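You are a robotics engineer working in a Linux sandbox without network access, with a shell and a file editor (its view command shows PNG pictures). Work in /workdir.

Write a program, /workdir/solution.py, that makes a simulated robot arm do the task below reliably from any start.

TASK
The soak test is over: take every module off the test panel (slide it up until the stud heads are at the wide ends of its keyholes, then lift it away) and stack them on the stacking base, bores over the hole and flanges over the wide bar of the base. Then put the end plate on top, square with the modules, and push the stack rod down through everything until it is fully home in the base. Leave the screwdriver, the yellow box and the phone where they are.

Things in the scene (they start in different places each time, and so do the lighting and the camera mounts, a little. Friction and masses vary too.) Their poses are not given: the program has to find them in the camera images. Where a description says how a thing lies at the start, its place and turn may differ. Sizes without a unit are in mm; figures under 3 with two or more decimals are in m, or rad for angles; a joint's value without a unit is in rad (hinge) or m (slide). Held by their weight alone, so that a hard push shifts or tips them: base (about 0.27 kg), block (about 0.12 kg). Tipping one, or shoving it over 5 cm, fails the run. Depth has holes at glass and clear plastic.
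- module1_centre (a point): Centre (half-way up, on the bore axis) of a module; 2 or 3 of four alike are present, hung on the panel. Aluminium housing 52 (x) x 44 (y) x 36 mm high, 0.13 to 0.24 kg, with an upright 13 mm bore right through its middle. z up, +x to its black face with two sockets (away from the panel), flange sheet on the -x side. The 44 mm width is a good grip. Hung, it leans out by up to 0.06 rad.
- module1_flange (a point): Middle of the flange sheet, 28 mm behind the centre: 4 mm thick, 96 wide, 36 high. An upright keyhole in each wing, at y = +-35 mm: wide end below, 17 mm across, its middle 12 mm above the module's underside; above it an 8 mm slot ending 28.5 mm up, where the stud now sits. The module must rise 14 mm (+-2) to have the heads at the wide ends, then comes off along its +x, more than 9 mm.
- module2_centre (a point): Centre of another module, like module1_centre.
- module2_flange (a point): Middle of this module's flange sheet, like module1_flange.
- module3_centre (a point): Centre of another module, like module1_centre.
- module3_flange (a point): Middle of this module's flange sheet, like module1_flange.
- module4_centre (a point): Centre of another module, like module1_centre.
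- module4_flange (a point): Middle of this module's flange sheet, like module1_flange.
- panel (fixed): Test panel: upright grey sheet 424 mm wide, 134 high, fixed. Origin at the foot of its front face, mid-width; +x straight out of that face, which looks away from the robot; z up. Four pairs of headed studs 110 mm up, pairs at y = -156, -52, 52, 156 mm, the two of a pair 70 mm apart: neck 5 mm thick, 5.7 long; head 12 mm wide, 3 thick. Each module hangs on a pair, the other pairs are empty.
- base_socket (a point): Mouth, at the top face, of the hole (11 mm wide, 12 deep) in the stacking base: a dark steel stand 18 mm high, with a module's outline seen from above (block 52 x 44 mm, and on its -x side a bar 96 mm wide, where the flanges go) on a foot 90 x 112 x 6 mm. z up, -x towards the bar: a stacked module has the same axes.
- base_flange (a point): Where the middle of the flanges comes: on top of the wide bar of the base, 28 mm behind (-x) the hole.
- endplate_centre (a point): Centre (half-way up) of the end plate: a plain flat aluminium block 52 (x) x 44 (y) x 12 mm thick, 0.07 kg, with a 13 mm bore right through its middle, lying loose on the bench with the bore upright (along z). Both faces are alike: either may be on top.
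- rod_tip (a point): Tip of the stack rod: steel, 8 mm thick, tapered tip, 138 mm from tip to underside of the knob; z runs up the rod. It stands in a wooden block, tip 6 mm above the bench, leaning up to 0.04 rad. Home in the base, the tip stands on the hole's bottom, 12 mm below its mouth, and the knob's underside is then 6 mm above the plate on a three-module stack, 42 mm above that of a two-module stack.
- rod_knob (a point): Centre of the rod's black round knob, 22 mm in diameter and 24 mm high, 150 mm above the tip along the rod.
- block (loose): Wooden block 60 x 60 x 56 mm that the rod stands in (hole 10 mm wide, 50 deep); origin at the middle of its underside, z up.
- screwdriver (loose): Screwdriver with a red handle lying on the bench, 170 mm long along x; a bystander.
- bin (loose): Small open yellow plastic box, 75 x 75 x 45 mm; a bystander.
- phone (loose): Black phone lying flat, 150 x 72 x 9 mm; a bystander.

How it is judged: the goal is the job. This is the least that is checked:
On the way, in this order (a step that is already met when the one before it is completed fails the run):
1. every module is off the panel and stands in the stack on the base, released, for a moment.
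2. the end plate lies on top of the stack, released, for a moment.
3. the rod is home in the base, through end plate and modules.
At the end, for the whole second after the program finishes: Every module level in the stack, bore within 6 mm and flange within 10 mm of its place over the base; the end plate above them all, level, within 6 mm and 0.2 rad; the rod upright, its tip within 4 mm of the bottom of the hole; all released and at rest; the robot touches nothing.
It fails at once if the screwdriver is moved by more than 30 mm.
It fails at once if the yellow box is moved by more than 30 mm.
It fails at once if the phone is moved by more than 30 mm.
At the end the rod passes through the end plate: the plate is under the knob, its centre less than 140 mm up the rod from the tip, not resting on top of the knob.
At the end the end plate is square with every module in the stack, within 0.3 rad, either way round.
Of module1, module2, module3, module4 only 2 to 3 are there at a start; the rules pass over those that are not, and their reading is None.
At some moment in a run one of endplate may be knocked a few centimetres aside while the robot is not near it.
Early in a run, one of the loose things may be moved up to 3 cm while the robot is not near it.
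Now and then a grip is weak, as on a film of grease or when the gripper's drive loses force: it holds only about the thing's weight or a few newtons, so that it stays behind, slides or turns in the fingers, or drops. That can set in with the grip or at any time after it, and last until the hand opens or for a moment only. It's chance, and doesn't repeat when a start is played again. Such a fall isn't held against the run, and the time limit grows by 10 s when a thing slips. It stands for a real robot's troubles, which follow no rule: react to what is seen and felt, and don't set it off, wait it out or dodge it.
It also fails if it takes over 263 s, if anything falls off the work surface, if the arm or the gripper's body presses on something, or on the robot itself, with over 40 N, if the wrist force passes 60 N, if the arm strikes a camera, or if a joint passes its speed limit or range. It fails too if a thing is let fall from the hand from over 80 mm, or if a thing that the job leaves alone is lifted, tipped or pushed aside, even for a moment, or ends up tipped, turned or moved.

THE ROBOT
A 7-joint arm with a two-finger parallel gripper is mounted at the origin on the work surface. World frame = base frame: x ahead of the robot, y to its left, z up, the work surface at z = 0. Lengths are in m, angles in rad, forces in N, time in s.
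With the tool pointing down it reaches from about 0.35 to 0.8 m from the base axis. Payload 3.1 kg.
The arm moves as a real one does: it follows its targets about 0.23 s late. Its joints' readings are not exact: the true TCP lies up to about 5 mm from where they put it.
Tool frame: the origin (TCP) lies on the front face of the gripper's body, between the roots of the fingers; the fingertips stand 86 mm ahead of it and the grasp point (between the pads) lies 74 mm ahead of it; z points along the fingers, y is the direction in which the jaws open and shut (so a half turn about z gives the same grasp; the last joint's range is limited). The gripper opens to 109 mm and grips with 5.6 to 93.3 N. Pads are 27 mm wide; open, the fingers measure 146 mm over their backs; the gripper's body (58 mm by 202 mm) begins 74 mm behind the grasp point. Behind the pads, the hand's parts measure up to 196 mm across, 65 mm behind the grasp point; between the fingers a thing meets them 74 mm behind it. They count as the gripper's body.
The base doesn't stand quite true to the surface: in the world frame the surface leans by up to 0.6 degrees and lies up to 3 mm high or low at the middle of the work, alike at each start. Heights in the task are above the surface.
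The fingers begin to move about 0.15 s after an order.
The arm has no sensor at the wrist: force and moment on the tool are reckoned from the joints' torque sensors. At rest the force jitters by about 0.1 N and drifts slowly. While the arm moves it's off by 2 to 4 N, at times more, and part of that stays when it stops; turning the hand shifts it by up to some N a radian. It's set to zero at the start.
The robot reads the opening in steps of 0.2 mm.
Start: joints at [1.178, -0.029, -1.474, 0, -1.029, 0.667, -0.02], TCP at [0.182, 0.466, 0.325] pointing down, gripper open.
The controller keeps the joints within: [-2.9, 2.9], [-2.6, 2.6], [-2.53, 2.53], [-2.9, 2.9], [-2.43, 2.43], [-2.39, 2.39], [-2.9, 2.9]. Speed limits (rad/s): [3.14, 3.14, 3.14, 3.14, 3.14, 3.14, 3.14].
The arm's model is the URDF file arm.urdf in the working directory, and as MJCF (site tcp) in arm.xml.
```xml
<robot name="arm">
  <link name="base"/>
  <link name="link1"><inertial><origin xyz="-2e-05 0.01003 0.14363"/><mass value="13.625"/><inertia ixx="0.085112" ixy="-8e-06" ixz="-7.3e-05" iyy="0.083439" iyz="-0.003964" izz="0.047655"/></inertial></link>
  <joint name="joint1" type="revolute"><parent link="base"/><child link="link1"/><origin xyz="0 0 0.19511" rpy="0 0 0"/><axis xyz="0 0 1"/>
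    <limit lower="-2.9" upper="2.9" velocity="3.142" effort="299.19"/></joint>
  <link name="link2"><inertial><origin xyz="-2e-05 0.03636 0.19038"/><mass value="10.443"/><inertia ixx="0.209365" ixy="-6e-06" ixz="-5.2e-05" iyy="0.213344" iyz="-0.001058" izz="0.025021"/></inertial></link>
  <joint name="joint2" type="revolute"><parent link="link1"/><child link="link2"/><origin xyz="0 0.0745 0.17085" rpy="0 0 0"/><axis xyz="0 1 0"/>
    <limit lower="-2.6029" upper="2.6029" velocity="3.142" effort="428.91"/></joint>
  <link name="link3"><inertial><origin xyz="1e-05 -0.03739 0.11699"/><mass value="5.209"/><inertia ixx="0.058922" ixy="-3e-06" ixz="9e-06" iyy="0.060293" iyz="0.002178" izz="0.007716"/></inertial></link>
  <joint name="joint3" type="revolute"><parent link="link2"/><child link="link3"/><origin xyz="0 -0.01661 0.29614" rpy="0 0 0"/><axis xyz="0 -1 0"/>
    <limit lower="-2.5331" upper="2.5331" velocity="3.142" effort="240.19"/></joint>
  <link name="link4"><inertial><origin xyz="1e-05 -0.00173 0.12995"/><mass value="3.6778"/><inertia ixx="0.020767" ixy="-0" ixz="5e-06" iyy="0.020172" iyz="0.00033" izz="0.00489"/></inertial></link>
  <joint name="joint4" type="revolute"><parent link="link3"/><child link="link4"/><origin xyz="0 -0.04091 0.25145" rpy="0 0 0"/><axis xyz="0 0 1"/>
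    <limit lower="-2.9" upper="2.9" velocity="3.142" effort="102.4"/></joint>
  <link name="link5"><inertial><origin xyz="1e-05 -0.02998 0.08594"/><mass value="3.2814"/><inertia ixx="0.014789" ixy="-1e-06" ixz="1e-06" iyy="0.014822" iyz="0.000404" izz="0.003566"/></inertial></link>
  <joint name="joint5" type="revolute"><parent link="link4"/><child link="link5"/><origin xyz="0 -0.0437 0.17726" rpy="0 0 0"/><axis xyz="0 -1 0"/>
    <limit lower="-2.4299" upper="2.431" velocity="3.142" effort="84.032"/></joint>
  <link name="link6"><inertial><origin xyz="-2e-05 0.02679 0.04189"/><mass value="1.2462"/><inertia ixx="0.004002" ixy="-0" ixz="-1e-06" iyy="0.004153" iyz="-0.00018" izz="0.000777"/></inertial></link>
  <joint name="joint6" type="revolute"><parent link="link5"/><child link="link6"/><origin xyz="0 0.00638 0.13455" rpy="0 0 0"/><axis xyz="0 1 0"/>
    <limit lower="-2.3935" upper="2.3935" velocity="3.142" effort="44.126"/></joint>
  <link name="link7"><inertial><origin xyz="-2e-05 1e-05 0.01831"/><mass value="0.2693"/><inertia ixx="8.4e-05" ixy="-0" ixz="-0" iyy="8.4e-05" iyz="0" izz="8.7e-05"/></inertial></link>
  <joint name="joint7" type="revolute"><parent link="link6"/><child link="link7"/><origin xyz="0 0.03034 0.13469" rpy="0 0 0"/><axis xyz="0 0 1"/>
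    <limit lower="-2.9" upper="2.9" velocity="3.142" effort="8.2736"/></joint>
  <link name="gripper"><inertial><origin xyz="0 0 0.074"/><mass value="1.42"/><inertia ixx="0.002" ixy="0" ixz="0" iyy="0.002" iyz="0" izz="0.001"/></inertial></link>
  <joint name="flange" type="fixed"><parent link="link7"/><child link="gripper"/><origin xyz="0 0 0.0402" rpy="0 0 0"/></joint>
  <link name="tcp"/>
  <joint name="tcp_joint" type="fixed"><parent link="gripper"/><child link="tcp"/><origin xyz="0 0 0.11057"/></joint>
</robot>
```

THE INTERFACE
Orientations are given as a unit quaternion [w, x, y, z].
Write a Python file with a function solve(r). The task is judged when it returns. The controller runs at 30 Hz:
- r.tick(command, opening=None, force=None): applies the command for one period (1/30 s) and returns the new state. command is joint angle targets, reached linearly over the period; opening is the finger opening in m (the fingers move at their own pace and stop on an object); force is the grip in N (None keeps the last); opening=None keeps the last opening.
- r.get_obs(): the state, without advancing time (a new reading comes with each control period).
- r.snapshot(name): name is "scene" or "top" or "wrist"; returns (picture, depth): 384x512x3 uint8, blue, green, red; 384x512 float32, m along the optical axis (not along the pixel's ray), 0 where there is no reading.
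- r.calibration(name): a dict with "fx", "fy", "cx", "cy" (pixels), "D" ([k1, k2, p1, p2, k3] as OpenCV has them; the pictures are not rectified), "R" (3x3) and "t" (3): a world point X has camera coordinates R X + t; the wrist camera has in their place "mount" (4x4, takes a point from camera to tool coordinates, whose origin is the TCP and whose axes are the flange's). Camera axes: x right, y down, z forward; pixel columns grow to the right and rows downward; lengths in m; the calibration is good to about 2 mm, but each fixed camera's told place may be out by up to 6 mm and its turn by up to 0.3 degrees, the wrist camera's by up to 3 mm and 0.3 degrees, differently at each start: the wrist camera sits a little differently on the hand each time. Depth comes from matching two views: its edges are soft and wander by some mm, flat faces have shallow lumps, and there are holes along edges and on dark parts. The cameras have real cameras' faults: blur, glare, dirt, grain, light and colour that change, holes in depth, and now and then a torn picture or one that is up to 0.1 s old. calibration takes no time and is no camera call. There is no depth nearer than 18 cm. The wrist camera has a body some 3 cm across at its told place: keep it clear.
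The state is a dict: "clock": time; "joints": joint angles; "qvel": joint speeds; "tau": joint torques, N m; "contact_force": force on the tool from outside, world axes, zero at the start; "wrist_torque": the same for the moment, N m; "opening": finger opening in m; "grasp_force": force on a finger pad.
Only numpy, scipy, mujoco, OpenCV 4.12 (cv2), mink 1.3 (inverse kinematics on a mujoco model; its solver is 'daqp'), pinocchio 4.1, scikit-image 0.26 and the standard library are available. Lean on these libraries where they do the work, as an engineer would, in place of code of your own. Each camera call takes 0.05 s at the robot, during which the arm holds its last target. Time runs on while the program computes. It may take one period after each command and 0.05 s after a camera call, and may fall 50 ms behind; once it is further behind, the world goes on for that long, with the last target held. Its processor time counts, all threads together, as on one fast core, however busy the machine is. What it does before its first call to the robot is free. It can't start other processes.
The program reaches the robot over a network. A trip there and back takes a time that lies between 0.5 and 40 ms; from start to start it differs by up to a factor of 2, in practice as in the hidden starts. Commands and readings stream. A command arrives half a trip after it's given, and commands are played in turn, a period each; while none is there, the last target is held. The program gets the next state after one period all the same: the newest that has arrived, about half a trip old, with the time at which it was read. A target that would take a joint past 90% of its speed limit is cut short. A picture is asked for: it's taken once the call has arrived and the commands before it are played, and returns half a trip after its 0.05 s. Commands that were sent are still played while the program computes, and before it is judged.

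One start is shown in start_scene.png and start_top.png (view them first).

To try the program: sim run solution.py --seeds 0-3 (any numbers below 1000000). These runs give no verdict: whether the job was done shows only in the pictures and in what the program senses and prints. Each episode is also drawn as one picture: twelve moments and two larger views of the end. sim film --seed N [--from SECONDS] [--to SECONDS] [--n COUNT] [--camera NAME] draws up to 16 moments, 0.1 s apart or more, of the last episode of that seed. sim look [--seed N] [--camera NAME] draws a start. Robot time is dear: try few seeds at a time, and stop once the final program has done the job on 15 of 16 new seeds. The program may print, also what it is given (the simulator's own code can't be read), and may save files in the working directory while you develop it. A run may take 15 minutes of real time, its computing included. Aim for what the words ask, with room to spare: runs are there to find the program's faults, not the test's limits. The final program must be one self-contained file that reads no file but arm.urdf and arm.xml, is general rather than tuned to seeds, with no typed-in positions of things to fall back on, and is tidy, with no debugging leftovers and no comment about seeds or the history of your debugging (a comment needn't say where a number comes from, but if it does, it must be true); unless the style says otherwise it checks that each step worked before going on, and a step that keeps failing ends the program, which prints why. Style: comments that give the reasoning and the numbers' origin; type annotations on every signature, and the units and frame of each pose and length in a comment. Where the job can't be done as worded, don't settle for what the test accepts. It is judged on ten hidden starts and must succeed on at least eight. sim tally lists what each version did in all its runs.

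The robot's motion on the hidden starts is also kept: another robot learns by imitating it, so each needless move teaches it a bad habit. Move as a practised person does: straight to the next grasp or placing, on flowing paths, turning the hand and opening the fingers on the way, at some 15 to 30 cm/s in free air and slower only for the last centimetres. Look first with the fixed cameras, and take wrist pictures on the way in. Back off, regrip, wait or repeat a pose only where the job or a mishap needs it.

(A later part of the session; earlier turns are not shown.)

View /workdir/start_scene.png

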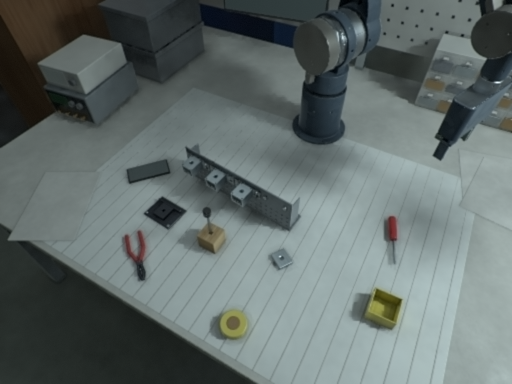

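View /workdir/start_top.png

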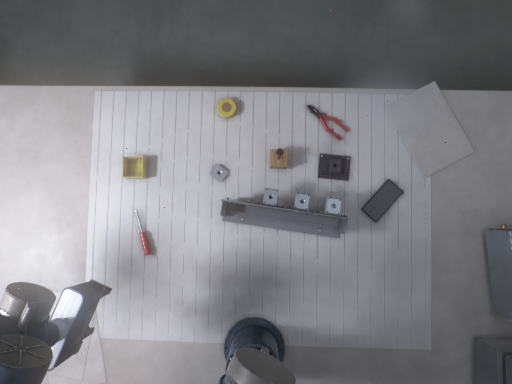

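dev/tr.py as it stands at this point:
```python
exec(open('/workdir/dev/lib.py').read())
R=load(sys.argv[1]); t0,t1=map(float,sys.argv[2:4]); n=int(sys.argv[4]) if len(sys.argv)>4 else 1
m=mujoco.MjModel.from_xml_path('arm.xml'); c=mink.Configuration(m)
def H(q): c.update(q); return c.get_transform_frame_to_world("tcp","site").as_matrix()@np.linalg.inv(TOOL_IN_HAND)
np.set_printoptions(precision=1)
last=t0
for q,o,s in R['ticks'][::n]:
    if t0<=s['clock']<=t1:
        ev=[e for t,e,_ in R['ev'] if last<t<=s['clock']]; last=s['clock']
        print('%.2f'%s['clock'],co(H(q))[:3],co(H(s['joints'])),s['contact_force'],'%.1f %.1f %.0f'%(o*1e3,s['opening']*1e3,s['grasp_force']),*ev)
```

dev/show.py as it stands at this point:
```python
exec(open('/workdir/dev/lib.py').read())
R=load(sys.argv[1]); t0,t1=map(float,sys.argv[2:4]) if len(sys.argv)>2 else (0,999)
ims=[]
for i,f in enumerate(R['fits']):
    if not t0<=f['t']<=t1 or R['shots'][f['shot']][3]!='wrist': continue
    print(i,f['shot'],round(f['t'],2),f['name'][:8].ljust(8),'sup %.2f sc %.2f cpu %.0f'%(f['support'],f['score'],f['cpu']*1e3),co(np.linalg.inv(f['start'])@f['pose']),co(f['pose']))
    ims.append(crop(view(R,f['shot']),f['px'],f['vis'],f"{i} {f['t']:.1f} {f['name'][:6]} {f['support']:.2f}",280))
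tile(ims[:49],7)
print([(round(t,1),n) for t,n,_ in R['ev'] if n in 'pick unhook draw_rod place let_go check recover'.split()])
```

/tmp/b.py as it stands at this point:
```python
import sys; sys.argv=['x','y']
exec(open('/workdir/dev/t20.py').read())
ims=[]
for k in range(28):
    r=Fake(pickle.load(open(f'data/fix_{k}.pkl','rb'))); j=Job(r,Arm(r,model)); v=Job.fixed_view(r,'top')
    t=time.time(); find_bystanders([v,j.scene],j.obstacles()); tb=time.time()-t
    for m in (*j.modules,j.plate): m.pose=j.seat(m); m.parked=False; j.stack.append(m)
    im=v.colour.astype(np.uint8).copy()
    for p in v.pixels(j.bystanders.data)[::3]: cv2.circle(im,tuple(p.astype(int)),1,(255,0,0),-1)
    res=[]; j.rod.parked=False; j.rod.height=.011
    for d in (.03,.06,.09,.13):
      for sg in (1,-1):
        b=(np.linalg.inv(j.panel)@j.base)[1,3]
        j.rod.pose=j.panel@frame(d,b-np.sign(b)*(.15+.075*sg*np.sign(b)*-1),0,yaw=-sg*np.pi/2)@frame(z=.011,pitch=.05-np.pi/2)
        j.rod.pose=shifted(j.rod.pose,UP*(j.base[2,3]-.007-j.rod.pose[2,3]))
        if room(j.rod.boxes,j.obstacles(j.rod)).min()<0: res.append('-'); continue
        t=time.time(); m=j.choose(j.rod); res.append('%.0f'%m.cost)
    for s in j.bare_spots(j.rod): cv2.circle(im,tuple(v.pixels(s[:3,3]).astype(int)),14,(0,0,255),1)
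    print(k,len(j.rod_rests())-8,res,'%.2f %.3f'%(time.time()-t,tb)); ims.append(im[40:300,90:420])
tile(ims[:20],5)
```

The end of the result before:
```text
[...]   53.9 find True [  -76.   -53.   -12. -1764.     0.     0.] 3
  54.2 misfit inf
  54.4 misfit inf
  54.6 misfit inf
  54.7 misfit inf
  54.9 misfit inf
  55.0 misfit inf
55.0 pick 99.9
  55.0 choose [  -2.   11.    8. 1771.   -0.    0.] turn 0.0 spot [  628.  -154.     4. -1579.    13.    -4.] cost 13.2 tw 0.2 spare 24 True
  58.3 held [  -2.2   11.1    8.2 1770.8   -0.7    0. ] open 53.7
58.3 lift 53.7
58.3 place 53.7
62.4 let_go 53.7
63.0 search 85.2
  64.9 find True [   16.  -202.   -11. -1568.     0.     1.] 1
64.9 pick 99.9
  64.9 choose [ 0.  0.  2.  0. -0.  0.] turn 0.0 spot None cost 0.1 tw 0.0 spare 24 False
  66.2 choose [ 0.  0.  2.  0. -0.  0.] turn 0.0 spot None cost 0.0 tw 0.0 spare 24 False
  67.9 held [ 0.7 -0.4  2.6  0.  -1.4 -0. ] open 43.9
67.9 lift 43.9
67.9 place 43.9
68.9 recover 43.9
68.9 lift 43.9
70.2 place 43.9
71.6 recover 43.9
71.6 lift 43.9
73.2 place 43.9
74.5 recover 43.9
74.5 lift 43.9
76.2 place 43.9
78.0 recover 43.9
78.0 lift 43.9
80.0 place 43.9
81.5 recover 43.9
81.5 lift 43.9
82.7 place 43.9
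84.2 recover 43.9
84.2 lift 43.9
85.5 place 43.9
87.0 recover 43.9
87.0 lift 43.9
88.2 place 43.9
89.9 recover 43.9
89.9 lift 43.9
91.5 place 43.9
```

```bash
cd /workdir && python3 dev/tr.py 30 53.4 58.4 3; python3 dev/show.py 30 41.5 59.2 | cut -c1-170 | head -70
```

View /workdir/pics/v.png

```text
53.45 [638.2 237.3 249. ] [636.6 237.7 228.6  29.5   6.9   9. ] [-2.1 -3.3 -1.8] 0.0 21.4 20
53.55 [638.8 237.2 258. ] [637.5 237.7 237.6  29.4   6.3   9.1] [-1.1 -3.2 -0.8] 0.0 21.4 20
53.65 [639.4 237.1 267. ] [638.2 237.6 246.7  29.4   6.2   9.2] [-1.4 -3.3 -0.3] 0.0 21.4 20 lift end carry rod place see_load see_load end misfit see_base
53.81 [640.  237.  278.2] [639.4 237.4 260.   29.4   4.9   9.3] [-1.8 -2.8 -0.9] 0.0 21.4 20 see_base end see_resting
53.97 [640.2 236.7 302.6] [639.1 236.9 272.3  29.1   7.8   8.2] [-1.6 -3.5 -1.2] 0.0 21.4 20 see_resting end misfit end see_load see_load end misfit see_base see_base end see_resting see_resting end misfit end feel_down
54.07 [640.  236.8 315.6] [639.2 236.8 284.8  28.4   9.5   7.8] [-1.9 -3.2 -2.5] 0.0 21.4 20
54.17 [639.5 237.  301.9] [640.7 236.7 302.9  26.8  20.1   6.5] [-1.5 -3.6  1. ] 0.0 21.4 20
54.27 [639.4 237.1 290.6] [644.1 237.2 309.2  25.4  39.7   5.3] [ 0.2 -3.4  2.2] 0.0 21.4 20
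54.37 [639.4 237.1 283.1] [641.4 236.4 298.2  25.3  67.2  -0.2] [-0.2 -4.  -1.3] 0.0 21.4 20
54.47 [639.4 237.2 279.1] [639.  236.5 290.8  26.3  78.   -1.7] [-0.8 -3.7 -1.1] 0.0 21.4 20
54.57 [639.4 237.2 275.3] [639.7 236.7 287.   26.4  76.1  -0.9] [-0.8 -3.8  1. ] 0.0 21.4 20
54.67 [639.3 237.2 270.9] [640.  237.2 281.6  26.7  76.3  -0.3] [-1.1 -3.7 -0.3] 0.0 21.4 20
54.77 [639.3 237.3 266.5] [639.8 237.1 277.5  26.7  76.5  -0.2] [-1.4 -3.8 -0.6] 0.0 21.4 20
54.87 [639.3 237.3 262.7] [639.8 237.2 273.3  26.7  76.3  -0. ] [-0.9 -3.3 -0.9] 0.0 21.4 20
54.97 [639.3 237.3 260.5] [639.6 237.1 268.9  26.6  76.9  -0.2] [-1.1 -3.9 -1.3] 0.0 21.4 20
55.07 [639.2 237.3 258.5] [639.4 237.2 264.9  26.6  77.9  -0.3] [-0.9 -3.5 -1.6] 0.0 21.4 20
55.17 [639.2 237.4 256.1] [639.3 237.2 261.9  26.7  78.2  -0.3] [-0.5 -3.6 -1.5] 0.0 21.4 20
55.27 [639.2 237.4 253.7] [639.5 237.2 259.5  26.6  77.9  -0.2] [-0.5 -3.5 -1.5] 0.0 21.4 20
55.37 [639.2 237.4 250.6] [639.4 237.2 257.   26.6  78.   -0.2] [-0.  -3.7 -1. ] 0.0 21.4 20
55.47 [639.1 237.4 246. ] [639.4 237.3 254.3  26.6  78.   -0.2] [-0.2 -3.2 -1. ] 0.0 21.4 20
55.57 [639.1 237.5 241.2] [639.5 237.3 250.9  26.5  77.9  -0.1] [-0.3 -3.2 -0.7] 0.0 21.4 20
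55.67 [639.1 237.5 236.7] [639.3 237.2 246.6  26.4  78.3  -0.2] [ 0.  -2.9 -0.2] 0.0 21.4 20
55.77 [639.2 237.2 243.6] [639.8 237.4 243.   26.4  76.9   0.3] [ 0.7 -3.2  9.5] 0.0 21.4 20 feel_down end recover lift
55.87 [639.2 237.2 246.4] [640.5 237.6 242.6  26.3  74.3   1. ] [ 0.4 -3.1  1.9] 0.0 21.4 20
55.97 [639.3 237.2 256.3] [638.5 237.2 240.5  26.5  80.9  -0.8] [ 0.6 -3.  -2.8] 0.0 21.4 20
56.07 [639.3 237.2 266.7] [637.9 236.7 245.3  26.5  83.3  -1.7] [ 0.2 -3.1 -3.4] 0.0 21.4 20
56.23 [639.4 237.2 276.2] [639.6 237.2 259.8  26.7  78.5  -0.4] [-0.9 -3.6 -2. ] 0.0 21.4 20 lift end recover end carry rod place see_load see_load end misfit see_base see_base end see_resting see_resting end misfit end see_load see_load end misfit see_base
56.39 [639.6 237.1 292.5] [639.3 237.2 270.3  26.6  79.1  -0.7] [ 0.2 -3.7 -1.7] 0.0 21.4 20 see_base end see_resting see_resting end misfit end feel_down
56.49 [639.8 237.  296.2] [638.7 236.9 277.6  26.8  81.4  -1.3] [-0.9 -3.8 -3.1] 0.0 21.4 20
56.59 [639.5 237.1 282.8] [640.2 237.7 287.9  27.4  74.3   1.6] [-1.  -3.5 -0.3] 0.0 21.4 20
56.69 [639.5 237.1 277.3] [641.1 238.4 290.6  28.2  69.3   4.4] [-0.2 -2.7  0.3] 0.0 21.4 20
56.79 [639.5 237.2 273.6] [639.4 237.6 284.1  27.8  76.2   3.2] [-0.8 -3.5 -0.7] 0.0 21.4 20
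56.89 [639.4 237.2 269.2] [638.9 237.3 278.1  27.6  78.4   2.9] [-1.3 -3.2 -1. ] 0.0 21.4 20
56.99 [639.4 237.3 264.8] [639.7 237.4 274.9  27.5  75.9   3.7] [-0.4 -3.2  0. ] 0.0 21.4 20
57.09 [639.4 237.3 261. ] [639.5 237.4 270.4  27.4  76.4   3.6] [-0.6 -3.5 -0.1] 0.0 21.4 20
57.19 [639.4 237.3 258.8] [639.3 237.3 266.2  27.4  76.8   3.5] [-0.6 -3.1  0.1] 0.0 21.4 20
57.29 [639.3 237.3 256.7] [639.4 237.4 263.2  27.4  76.1   3.8] [-0.2 -2.7  0. ] 0.0 21.4 20
57.39 [639.3 237.4 254.3] [639.5 237.4 260.7  27.3  75.6   3.9] [ 0.1 -2.6 -0. ] 0.0 21.4 20
57.49 [639.3 237.4 251.9] [639.5 237.4 257.9  27.3  75.9   3.9] [ 0.2 -3.  -0.4] 0.0 21.4 20
57.59 [639.3 237.4 248.9] [639.4 237.4 255.1  27.3  76.5   3.7] [-0.2 -3.  -0.2] 0.0 21.4 20
57.69 [639.3 237.5 244.2] [639.4 237.4 252.5  27.2  76.3   3.8] [ 0.4 -2.7 -0.3] 0.0 21.4 20
57.79 [639.2 237.5 239.4] [639.5 237.5 249.2  27.2  76.    3.9] [-0.1 -2.6  0.3] 0.0 21.4 20
57.89 [639.2 237.6 234.9] [639.4 237.5 244.9  27.1  76.5   3.8] [ 0.1 -2.9  0.1] 0.0 21.4 20
57.99 [639.2 237.6 230.5] [639.2 237.4 240.2  27.1  77.1   3.7] [-0.5 -3.4 -0.4] 0.0 21.4 20
58.09 [639.1 237.6 226. ] [639.2 237.5 235.9  27.   76.9   3.8] [-0.7 -3.2 -0.4] 0.0 21.4 20
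58.19 [639.1 237.7 221.5] [639.3 237.5 231.6  27.   76.7   3.9] [-0.7 -3.1 -0.2] 0.0 21.4 20
58.29 [639.1 237.7 217.1] [639.4 237.6 227.4  27.   76.5   4.1] [-1.1 -3.   9.1] 0.0 21.4 20 feel_down end recover lift
58.39 [639.3 237.6 228.4] [639.3 237.7 223.7  27.1  76.6   4.1] [-0.1 -2.7 -1.1] 0.0 21.4 20
73 42 41.67 base_edg sup 0.95 sc 0.80 cpu 21 [-0.96 -0.46 -2.94  1.22 -0.   -0.  ] [636.77 239.25  17.84  24.14   6.55   8.92]
74 43 41.77 base_edg sup 0.96 sc 0.78 cpu 22 [-0.73 -0.25 -3.01  0.46 -0.   -0.  ] [636.73 239.15  17.62  24.67   6.83   8.66]
75 43 41.8 <lambda> sup 0.76 sc 0.68 cpu 12 [ 0.19  9.76  0.48 -0.66  0.    0.  ] [638.62 248.68  99.19  45.91   6.65   8.8 ]
76 44 41.89 base_edg sup 0.95 sc 0.79 cpu 24 [-0.42 -0.04 -3.47  1.83 -0.    0.  ] [636.98 239.29  17.42  26.55   6.48   8.85]
77 44 41.92 <lambda> sup 0.70 sc 0.69 cpu 14 [  0.18   9.57   0.75 -14.94   0.     0.  ] [638.94 248.69  99.71  32.99   6.42   8.89]
78 45 42.02 base_edg sup 0.87 sc 0.79 cpu 27 [-0.45 -0.09 -3.4  -6.92  0.    0.  ] [637.28 239.38  17.49  19.69   6.54   8.91]
79 45 42.05 <lambda> sup 0.72 sc 0.69 cpu 13 [ 0.02  9.64  0.66 -5.75  0.    0.  ] [638.83 248.7   99.62  33.43   6.41   9.  ]
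80 46 42.15 <lambda> sup 0.30 sc 0.36 cpu 11 [ 4.51 -2.7  -0.21  4.25 -0.    0.  ] [643.03 235.97 156.93  27.22   6.61   8.69]
81 47 42.24 <lambda> sup 0.27 sc 0.36 cpu 13 [ 4.55 -2.65 -0.17  2.95  0.   -0.  ] [643.07 236.02 156.89  25.93   6.25   9.07]
82 48 42.34 <lambda> sup 0.30 sc 0.36 cpu 13 [ 4.31 -2.9  -0.19  5.12 -0.   -0.  ] [642.83 235.77 156.31  28.1    6.9    8.74]
83 49 43.03 base_edg sup 0.96 sc 0.79 cpu 15 [-1.13 -0.2  -3.27  5.66  0.    0.  ] [636.87 239.35  17.78  25.4    6.28   8.87]
84 49 43.07 <lambda> sup 0.72 sc 0.71 cpu 12 [  0.85   9.87   0.6  -17.46   0.     0.  ] [638.79 248.86  99.72  34.31   6.21   8.93]
85 50 43.16 base_edg sup 0.94 sc 0.80 cpu 22 [-0.81 -0.2  -3.13  0.73  0.   -0.  ] [636.75 239.31  17.82  26.2    6.54   8.84]
86 50 43.19 <lambda> sup 0.78 sc 0.70 cpu 15 [ 0.09  9.8   0.34 -7.14  0.    0.  ] [638.39 248.73  99.37  39.7    6.42   8.92]
87 51 43.28 base_edg sup 0.93 sc 0.77 cpu 18 [-0.79 -0.12 -3.04 -1.83  0.    0.  ] [636.6  239.33  17.98  24.42   6.21   8.82]
88 51 43.32 <lambda> sup 0.70 sc 0.69 cpu 14 [  0.33   9.65   0.46 -11.37   0.     0.  ] [638.6  248.66  99.56  32.91   6.14   8.87]
89 51 43.35 <lambda> sup 0.69 sc 0.67 cpu 14 [ -2.04   2.04   0.2  -26.35   0.     0.  ] [638.53 249.    99.3   17.92   6.27   8.78]
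90 51 43.38 <lambda> sup 0.40 sc 0.48 cpu 15 [ 4.89 -0.7  -0.16  7.51 -0.   -0.  ] [ 641.13  251.98   98.95 1622.52   -8.98    5.97]
91 52 44.27 <lambda> sup 0.71 sc 0.65 cpu 14 [  1.11   9.69   1.27 -23.48   0.     0.  ] [639.58 248.71 100.18  22.57   6.48   9.09]
92 53 44.94 <lambda> sup 0.58 sc 0.56 cpu 20 [ 0.48  0.33  1.06 15.7  -0.   -0.  ] [639.61 248.99  99.24  38.32   6.5    8.39]
93 53 44.98 <lambda> sup 0.60 sc 0.56 cpu 16 [-1.49  0.34  1.09 16.35 -0.    0.  ] [639.6  249.01  99.27  38.97   6.5    8.4 ]
94 53 45.01 <lambda> sup 0.41 sc 0.41 cpu 19 [-3.48 -2.35 -0.19 16.81 -0.    0.  ] [ 643.51  245.28   97.93 1610.18   -8.4     6.49]
95 54 45.37 <lambda> sup 0.53 sc 0.51 cpu 17 [0.76 0.21 1.06 4.97 0.   0.  ] [639.97 249.06  99.58  43.34   6.01   8.59]
96 54 45.4 <lambda> sup 0.55 sc 0.51 cpu 14 [-1.16  0.24  1.17  5.    0.    0.  ] [640.01 249.07  99.69  43.37   6.01   8.59]
97 54 45.43 <lambda> sup 0.31 sc 0.35 cpu 18 [ 3.16 -2.36 -0.64 -1.81  0.    0.  ] [ 643.41  252.14   97.89 1607.31   -8.55    6.07]
98 55 46.37 <lambda> sup 0.60 sc 0.50 cpu 17 [-0.65  1.35  0.   19.09 -0.   -0.  ] [639.34 250.13 107.05 262.33   2.34   9.83]
99 55 46.4 <lambda> sup 0.57 sc 0.49 cpu 17 [ -0.66   1.24   0.   -80.12   0.     0.  ] [639.35 250.02 107.05 163.13   3.3    9.55]
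100 55 46.43 <lambda> sup 0.50 sc 0.45 cpu 17 [  -0.66    1.25    0.   -176.06    0.      0.  ] [639.35 250.03 107.05  67.19   4.2    9.19]
101 56 47.33 <lambda> sup 0.49 sc 0.45 cpu 16 [ 0.18 -0.42 -0.    0.    0.    0.  ] [639.36 237.99 149.75 233.49   3.87   9.62]
102 56 47.36 base_edg sup 0.97 sc 0.80 cpu 23 [ 0.03 -0.5  -2.57 -0.16  0.    0.  ] [637.23 238.98  17.93  24.32   6.25   8.62]
103 57 47.92 <lambda> sup 0.51 sc 0.45 cpu 15 [ 0.07 -0.38  0.    0.    0.    0.  ] [639.95 236.88 130.86 205.16   4.2    9.26]
104 57 47.95 base_edg sup 0.97 sc 0.81 cpu 20 [-0.77 -0.47 -2.42 -1.64  0.    0.  ] [637.15 238.83  18.05  22.74   6.38   8.48]
105 58 49.54 base_edg sup 0.97 sc 0.80 cpu 22 [-0.73 -0.34 -2.73  0.56  0.    0.  ] [637.13 238.79  17.77  23.36   6.73   8.54]
106 58 49.58 <lambda> sup 0.60 sc 0.50 cpu 15 [ 0.89 -0.04  1.28 -3.81  0.    0.  ] [639.85 238.37  99.76  19.47   6.77   8.51]
107 58 49.61 <lambda> sup 0.59 sc 0.50 cpu 16 [-1.04 -0.03  1.29 -3.96  0.    0.  ] [639.88 238.38  99.77  19.32   6.77   8.51]
108 58 49.64 <lambda> sup 0.45 sc 0.49 cpu 15 [ 1.62 -1.91 -1.75 11.42  0.   -0.  ] [ 642.76  240.13   96.72 1605.45   -8.62    6.64]
109 60 50.43 <lambda> sup 0.64 sc 0.70 cpu 10 [-7.45  1.15  1.42  1.29  0.    0.  ] [631.43 238.92 147.5   24.77   7.71   8.66]
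110 61 50.92 <lambda> sup 0.43 sc 0.65 cpu 13 [ 0.76 -0.05  0.91  4.57 -0.   -0.  ] [631.62 238.76 147.79  29.4    6.33   9.16]
111 63 52.25 <lambda> sup 0.29 sc 0.33 cpu 12 [ 0.37 -0.6   0.    0.    0.    0.  ] [631.82 238.11 148.16  29.19   5.85   9.47]
112 64 53.74 base_edg sup 0.95 sc 0.80 cpu 26 [-0.79  0.18 -3.1   2.5   0.    0.  ] [637.13 239.3   21.58  25.92   6.53   8.96]
113 64 53.77 <lambda> sup 0.66 sc 0.66 cpu 12 [  1.44  -0.78   0.78 -10.06   0.     0.  ] [640.17 237.97 103.43  15.16   6.63   8.89]
114 64 53.81 <lambda> sup 0.68 sc 0.64 cpu 21 [ -2.23  -0.67   0.85 -13.23   0.     0.  ] [640.46 238.04 103.5   12.     6.65   8.87]
115 64 53.84 <lambda> sup 0.46 sc 0.47 cpu 15 [-0.56 -1.93 -0.02 -1.49  0.    0.  ] [ 644.61  238.26  102.6  1594.47   -8.94    6.55]
116 65 53.93 base_edg sup 0.95 sc 0.80 cpu 19 [-1.2  -0.28 -3.08  0.91 -0.    0.  ] [636.6  239.16  20.14  26.89   6.96   8.66]
117 65 53.97 <lambda> sup 0.75 sc 0.69 cpu 15 [ 0.23  0.15  0.71 -9.58  0.    0.  ] [639.68 237.95 101.9    6.62   7.13   8.51]
118 66 56.19 base_edg sup 0.97 sc 0.81 cpu 25 [-0.25  0.18 -2.84  0.77 -0.    0.  ] [636.99 239.5   18.01  27.73   6.51   9.87]
119 66 56.23 <lambda> sup 0.81 sc 0.69 cpu 26 [-2.05  0.02  0.64 -9.28  0.    0.  ] [637.86 238.15  99.48  -1.76   6.8    9.68]
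120 67 56.33 base_edg sup 0.96 sc 0.81 cpu 26 [-0.95 -0.24 -3.03 -0.65  0.    0.  ] [636.74 239.41  18.43  27.13   6.43   9.66]
121 67 56.36 <lambda> sup 0.87 sc 0.71 cpu 10 [ 0.23  0.04  0.54 -0.88  0.    0.  ] [637.66 238.07  99.98  -3.17   6.72   9.46]
122 68 58.92 base_edg sup 0.91 sc 0.79 cpu 22 [-0.37 -0.09 -3.38 -6.46  0.    0.  ] [637.1  239.5   17.48  20.74   6.5    9.64]
123 68 58.95 <lambda> sup 0.82 sc 0.69 cpu 13 [-0.56 -1.36  0.71  5.72 -0.   -0.  ] [637.39 236.78  99.56  -3.79   6.74   9.48]
124 69 59.05 base_edg sup 0.94 sc 0.78 cpu 20 [-1.14 -0.31 -3.07  2.3   0.   -0.  ] [636.8  239.36  18.33  23.1    6.8    9.63]
125 69 59.08 <lambda> sup 0.81 sc 0.68 cpu 15 [ 0.56  0.22  0.49 -5.82  0.    0.  ] [637.36 236.79  99.87  -7.18   7.09   9.42]
[(0.0, 'pick'), (4.2, 'lift'), (5.3, 'place'), (7.8, 'let_go'), (8.4, 'seated'), (8.5, 'pick'), (12.0, 'lift'), (13.1, 'place'), (15.0, 'lift'), (15.0, 'place'), (15.2, '
```

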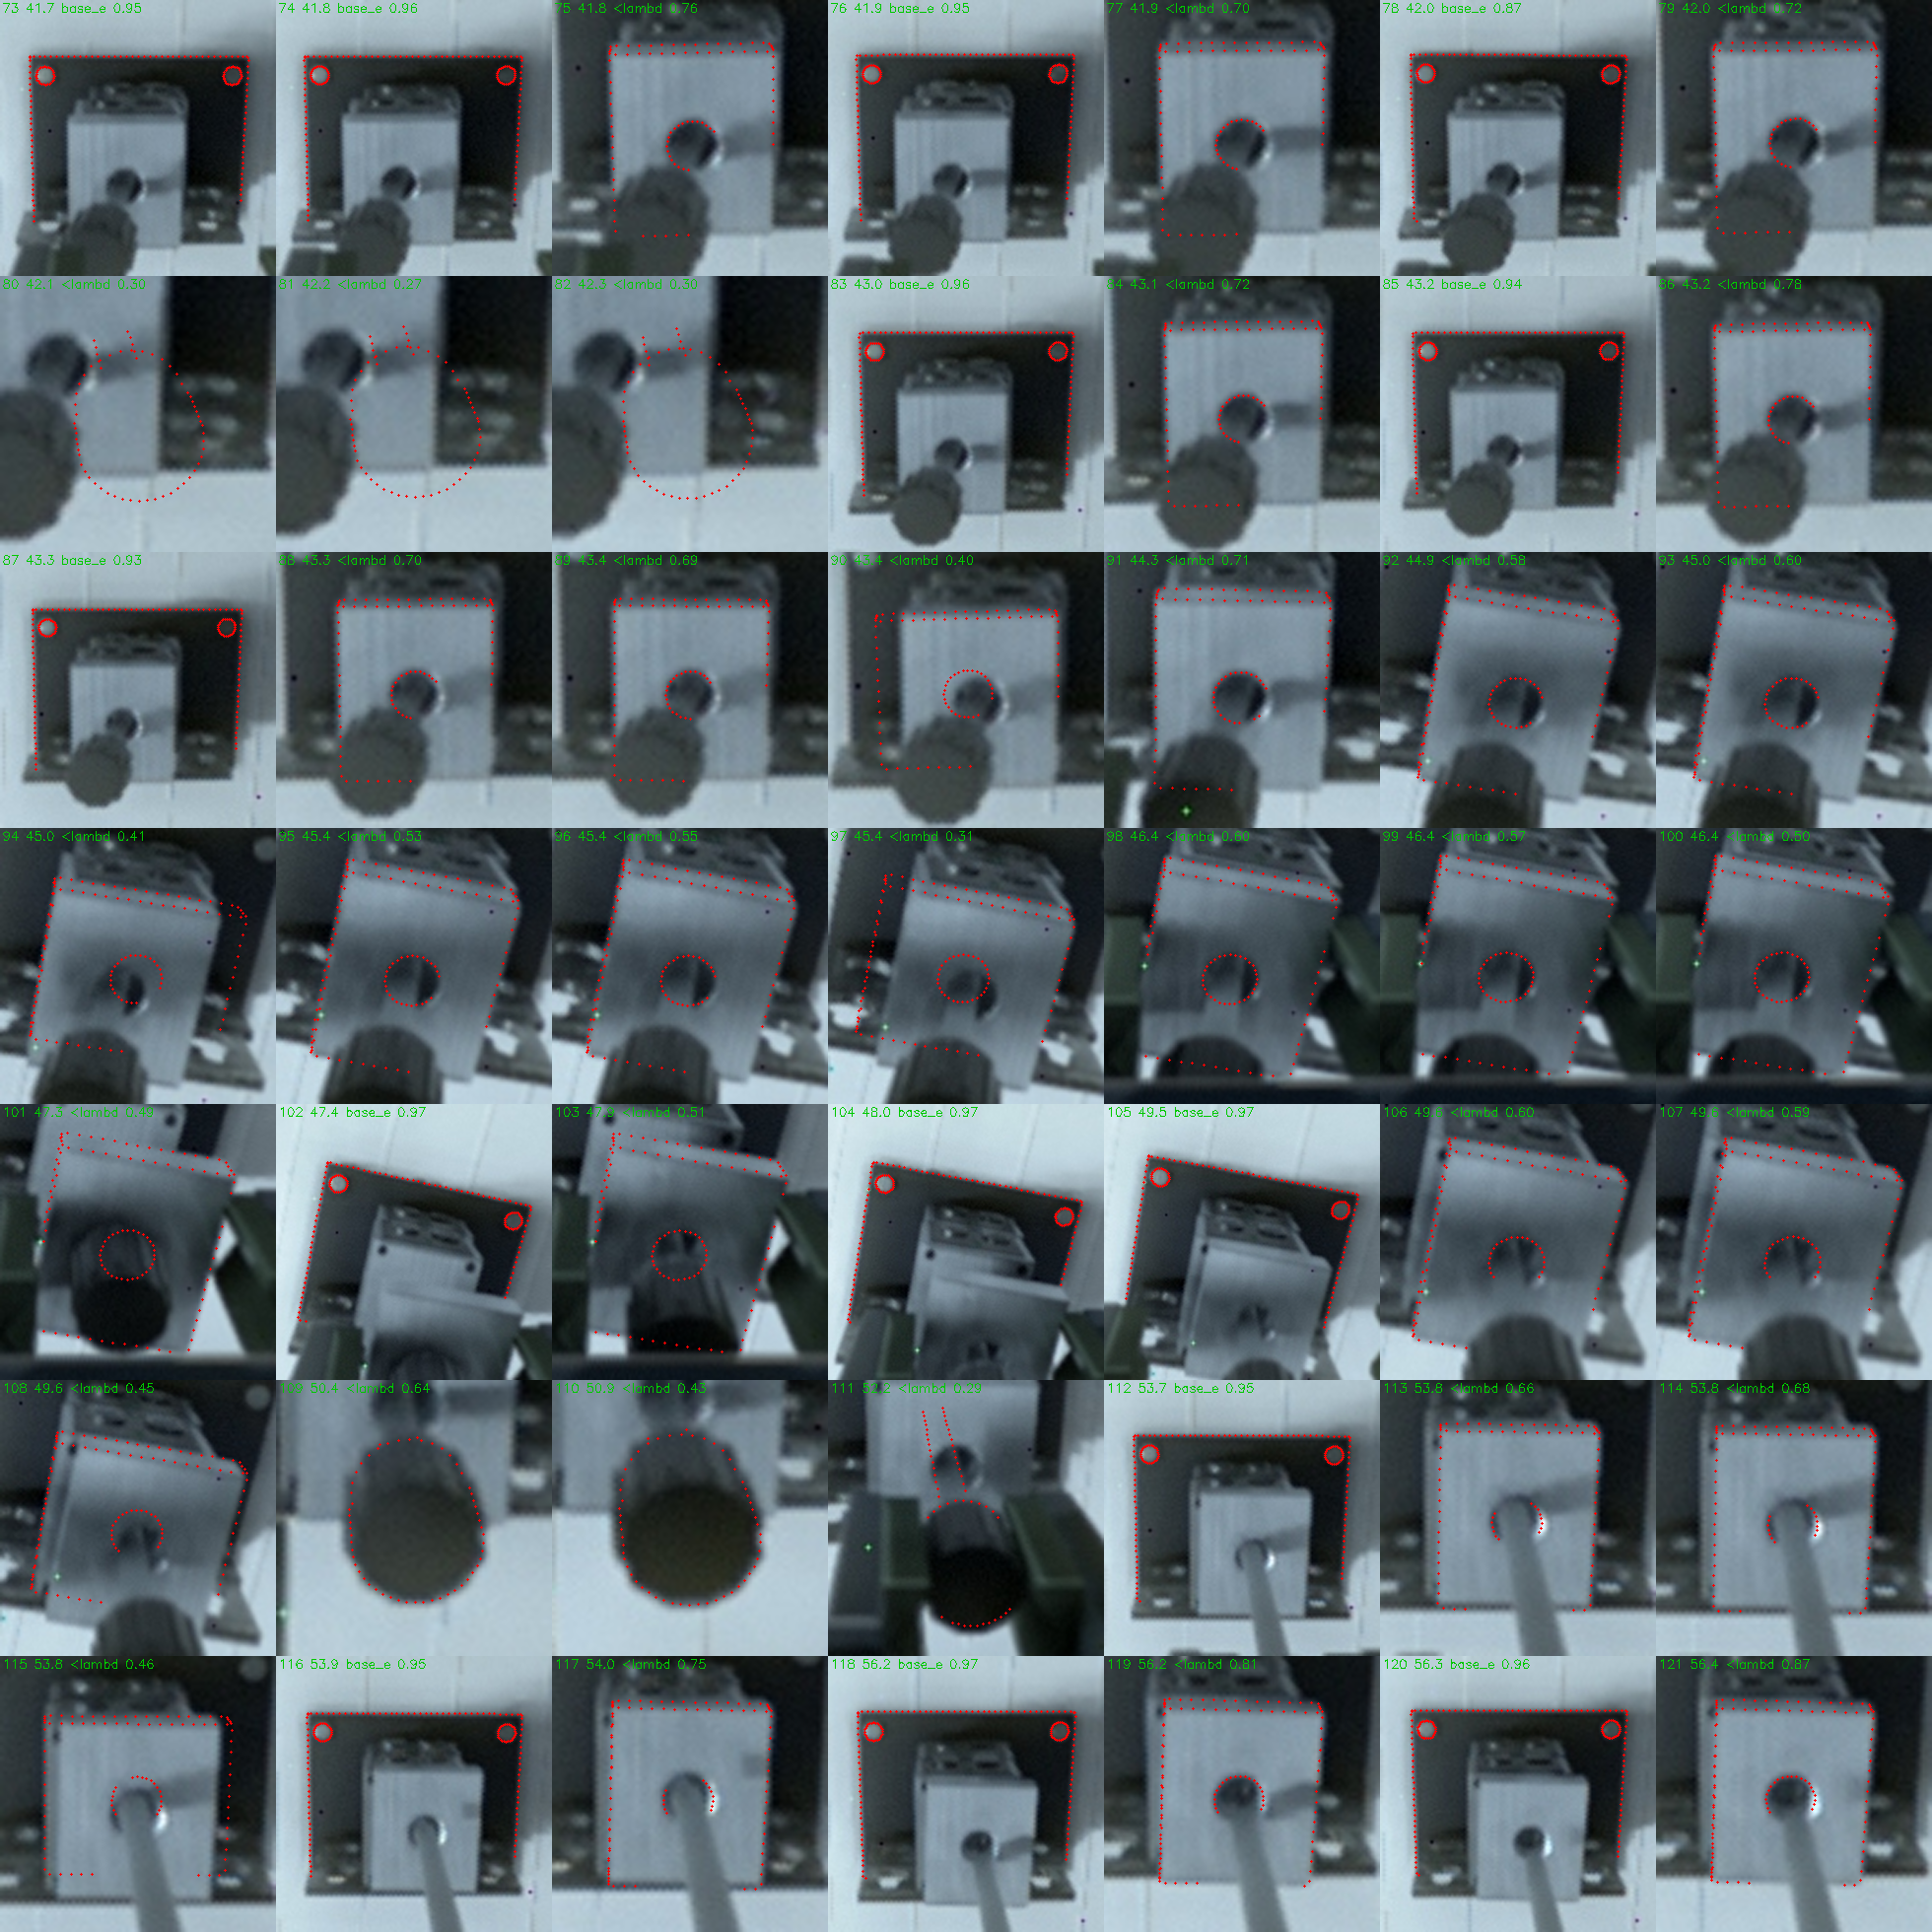

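```bash
cd /workdir && cat > /tmp/c.py <<'EOF'
import sys; sys.argv=['x','y']
exec(open('/workdir/dev/t20.py').read())
R,j,v=restore(31,3,nth=6); print([ (round(t,1),d['r']) for t,n,d in R['ev'] if n=='find end'])
print('rod',co(j.rod.pose),'block',co(j.block),'base',co(j.base))
print([(co(np.linalg.inv(j.base)@b)[:3],np.linalg.norm(b[:3,:3],axis=0)*2e3) for b in j.clutter])
top=max(j.modules,key=lambda m:m.pose[2,3]); top.height=.108; j.stack=[m for m in j.modules if m is not top]; j.plate.lost=True; j.boxed_in=j.plate
print([co(np.linalg.inv(j.base)@m.pose) for m in j.modules], len(j.bare_spots(top)))
around=np.concatenate([j.obstacles(top),j.clutter])
P=top.pose@MODULE.hands; print(crowding(P,MODULE.spans+.024,around,j.bench(.108,top.pose)))
print(room(P[0]@hand_boxes(.068),around)*1e3)
print(j.choose(top))
for f in R['fits']:
    if 36<f['t']<41: print(f['shot'],round(f['t'],1),f['name'],round(f['support'],2),round(f['score'],2),co(f['pose']))
ims=[cv2.imdecode(s[0][0],1) for s in R['shots'] if 36<s[2]<41 or 46<s[2]<54.1]
tile(ims[:12],4)
EOF
python3 /tmp/c.py; python3 dev/tr.py 31 67.9 69.0 2
```

View /workdir/pics/v.png

```text
[(31.1, True), (37.9, False), (38.4, False), (40.0, True), (46.6, False), (46.9, False), (48.3, True), (51.9, True), (53.9, True), (64.9, True)]
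rod [  409.16   424.61    13.87  2958.33 -1567.08 -2942.99] block [ 626.67  230.76   57.57 1400.95  -11.19    7.33] base [614.48  47.12  18.44  -7.87   4.88  12.89]
[(array([ 12.8 , 364.18,   2.82]), array([22.63, 74.53, 43.38])), (array([-24.45,   4.88,  44.79]), array([ 87.61,  11.26, 126.74])), (array([-189.33,  -14.42,  -15.1 ]), array([330.49,  22.94,   6.95])), (array([-218.45,  379.74,   -6.  ]), array([37.31, 23.44, 25.8 ]))]
[array([-1.76, -0.24, 82.76,  0.3 ,  4.3 , -0.37]), array([ 0.13,  0.1 , 52.58,  5.91, -0.31, -0.43]), array([ 0.14, -0.14, 16.44,  0.65, -1.17, -0.04])] 6
[0.22 0.21  inf  inf  inf  inf  inf  inf  inf 0.    inf  inf  inf  inf  inf  inf  inf 0.22 0.21  inf  inf  inf  inf  inf  inf  inf 0.   0.    inf  inf  inf  inf  inf  inf]
[[ 96.15  87.15 100.05  84.68  72.68  72.84  11.58  10.77  38.23  38.44 318.01 325.01 276.97   3.67 153.87 364.81]
 [108.07  99.07 185.41  84.71  72.71  72.84  12.26  10.28  38.26  38.44 404.48 411.48 363.47   3.19 163.7  446.37]
 [ 82.76  73.76 112.73 161.62 149.63 149.84  79.07  79.29 115.16 115.44 293.82 300.82 251.97  41.65 162.13 337.89]
 [ 98.13  89.13 184.   161.66 149.66 149.84  79.06  79.29 115.2  115.44 405.28 412.28 363.47  41.65 162.13 443.02]
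 [ 74.62  65.62 121.69 170.59 158.63 158.84  88.05  88.29 124.15 124.44 270.33 277.33 228.47  50.65 171.13 314.08]
 [140.9  131.9  192.69 241.55 229.63 229.84 159.05 159.29 195.15 195.44 333.59 340.59 289.47 121.65 242.13 391.05]
 [151.52 169.51 231.69 280.55 268.63 268.84 198.05 198.29 234.15 234.44 312.09 319.09 269.47 160.65 281.13 342.62]]
Move(grip=Grip(hand=array([[1., 0., 0., 0.],
       [0., 1., 0., 0.],
       [0., 0., 1., 0.],
       [0., 0., 0., 1.]]), width=0.044, cost=0.0, twist=0.0), spare=np.float64(0.024), tight=np.False_, turn=0.0, spot=array([[ 1.  ,  0.01,  0.  ,  0.61],
       [-0.01,  1.  , -0.01, -0.16],
       [-0.  ,  0.01,  1.  ,  0.02],
       [ 0.  ,  0.  ,  0.  ,  1.  ]]), cost=np.float64(6.363740230601581))
42 37.9 base_edges 0.92 0.76 [614.86  46.38  16.1  -10.84   5.2   12.13]
43 38.4 base_edges 0.94 0.78 [614.96  46.25  15.57 -10.08   4.69  12.33]
44 40.0 rod_edges 0.0 0.0 [ 443.05  129.6     2.18 2974.72    4.46 1566.47]
44 40.0 rod_edges 0.0 0.0 [ 422.77    2.07    0.14 -144.98    7.2  1595.99]
44 40.0 rod_edges 0.0 0.0 [ 443.02  129.22    2.43 2974.35    6.41 1563.85]
44 40.0 rod_edges 0.0 0.0 [ 422.8     2.06    0.14 -144.98    2.48 1595.98]
44 40.0 rod_edges 0.0 0.0 [  443.01   129.22     2.43  -167.2     -4.68 -1563.87]
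44 40.0 rod_edges 0.0 0.0 [ 444.69  127.63    2.46 2954.52  -40.13 1563.6 ]
44 40.0 rod_edges 0.0 0.0 [ 444.69  127.63    2.46 2954.51  -39.71 1563.59]
44 40.0 rod_edges 0.0 0.0 [ 422.85    2.06    0.13 -144.19   -6.12 1596.3 ]
44 40.0 rod_edges 0.6 0.51 [  409.42   427.99    16.4  -1614.4   1360.7   1519.02]
44 40.0 rod_edges 0.6 0.51 [  409.42   427.99    16.4  -1614.26  1360.66  1519.14]
44 40.0 rod_edges 0.56 0.53 [  409.32   428.35    16.63  1644.   -1356.91 -1594.52]
44 40.0 rod_edges 0.56 0.53 [  409.33   428.34    16.61 -1521.86  -213.81  1575.98]
44 40.0 rod_edges 0.56 0.53 [  409.32   428.35    16.63  1644.   -1356.85 -1594.52]
44 40.0 rod_edges 0.6 0.51 [  409.5    428.02    16.42 -1645.85  1375.08  1486.66]
44 40.0 rod_edges 0.56 0.53 [  409.32   428.33    16.65  1645.27 -1357.94 -1596.06]
44 40.0 rod_edges 0.56 0.53 [  409.34   428.35    16.59  1619.62   213.84 -1575.79]
67.90 [614.9  44.6 110.6] [615.5  44.4 111.1 -13.4   3.3  13.1] [-0.6 -2.9  0.9] 0.0 43.9 25
67.97 [614.9  44.6 111.9] [615.5  44.4 111.1 -13.4   3.3  13. ] [-0.6 -2.9  1.4] 0.0 43.9 25
68.03 [614.9  44.6 117.4] [615.5  44.4 111.1 -13.4   3.2  13.1] [-0.3 -2.7  1.4] 0.0 43.9 25
68.10 [614.9  44.7 122.4] [615.4  44.4 111.1 -13.4   3.3  13. ] [ 0.7 -2.6 -0.1] 0.0 43.9 25
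68.17 [615.   45.2 114.5] [613.6  44.4 111.4 -13.3   7.8  12.9] [ 0.4 -2.5 -3.6] 0.0 43.9 25
68.23 [615.2  46.   95.8] [612.8  44.3 113.4 -13.2   9.9  12.7] [-1.7 -2.5 -2.5] 0.0 43.9 25
68.30 [615.3  46.4  82.2] [615.6  44.5 114.3 -13.    3.   12.9] [-0.3 -2.9 -0.5] 0.0 43.9 25
68.37 [615.2  46.3  77.6] [618.5  45.1 110.2 -12.   -3.8  13.2] [-1.8 -5.4 44.5] 0.0 43.9 25
68.43 [618.5  45.1 110.3] [619.3  45.1 108.4 -12.   -4.7  12.8] [-10.2  -5.2  51.1] 0.0 43.9 25
68.50 [618.4  45.  111.5] [619.6  45.1 105.4 -11.9  -5.1  12.9] [-4.5 -5.7 47.2] 0.0 43.9 25
68.57 [618.4  44.8 113.7] [619.6  45.2 105.4 -11.6  -5.5  12.7] [-2.5 -5.5 19.3] 0.0 43.9 25
68.63 [618.3  44.8 115.1] [619.6  45.4 105.5 -11.7  -6.2  13.5] [ 1.4 -3.   0.6] 0.0 43.9 25
68.70 [618.3  44.8 114.9] [617.2  45.6 106.  -11.4  -0.8  13.4] [-0.1 -2.  -3.9] 0.0 43.9 25
68.77 [618.3  44.8 114.3] [616.1  45.5 108.  -11.2   1.9  13.2] [-0.3 -2.3 -3.8] 0.0 43.9 25
68.83 [618.3  44.8 114.2] [617.7  45.5 110.7 -11.3  -2.1  13.3] [ 0.9 -2.3 -3. ] 0.0 43.9 25
68.90 [618.3  44.8 114.2] [618.4  45.6 112.6 -11.1  -4.   13.5] [ 0.7 -2.7 -2.9] 0.0 43.9 25 recover lift lift end
68.97 [618.3  44.8 115.5] [618.2  45.5 113.2 -11.2  -3.5  13.5] [ 0.4 -2.9 -3.3] 0.0 43.9 25
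```

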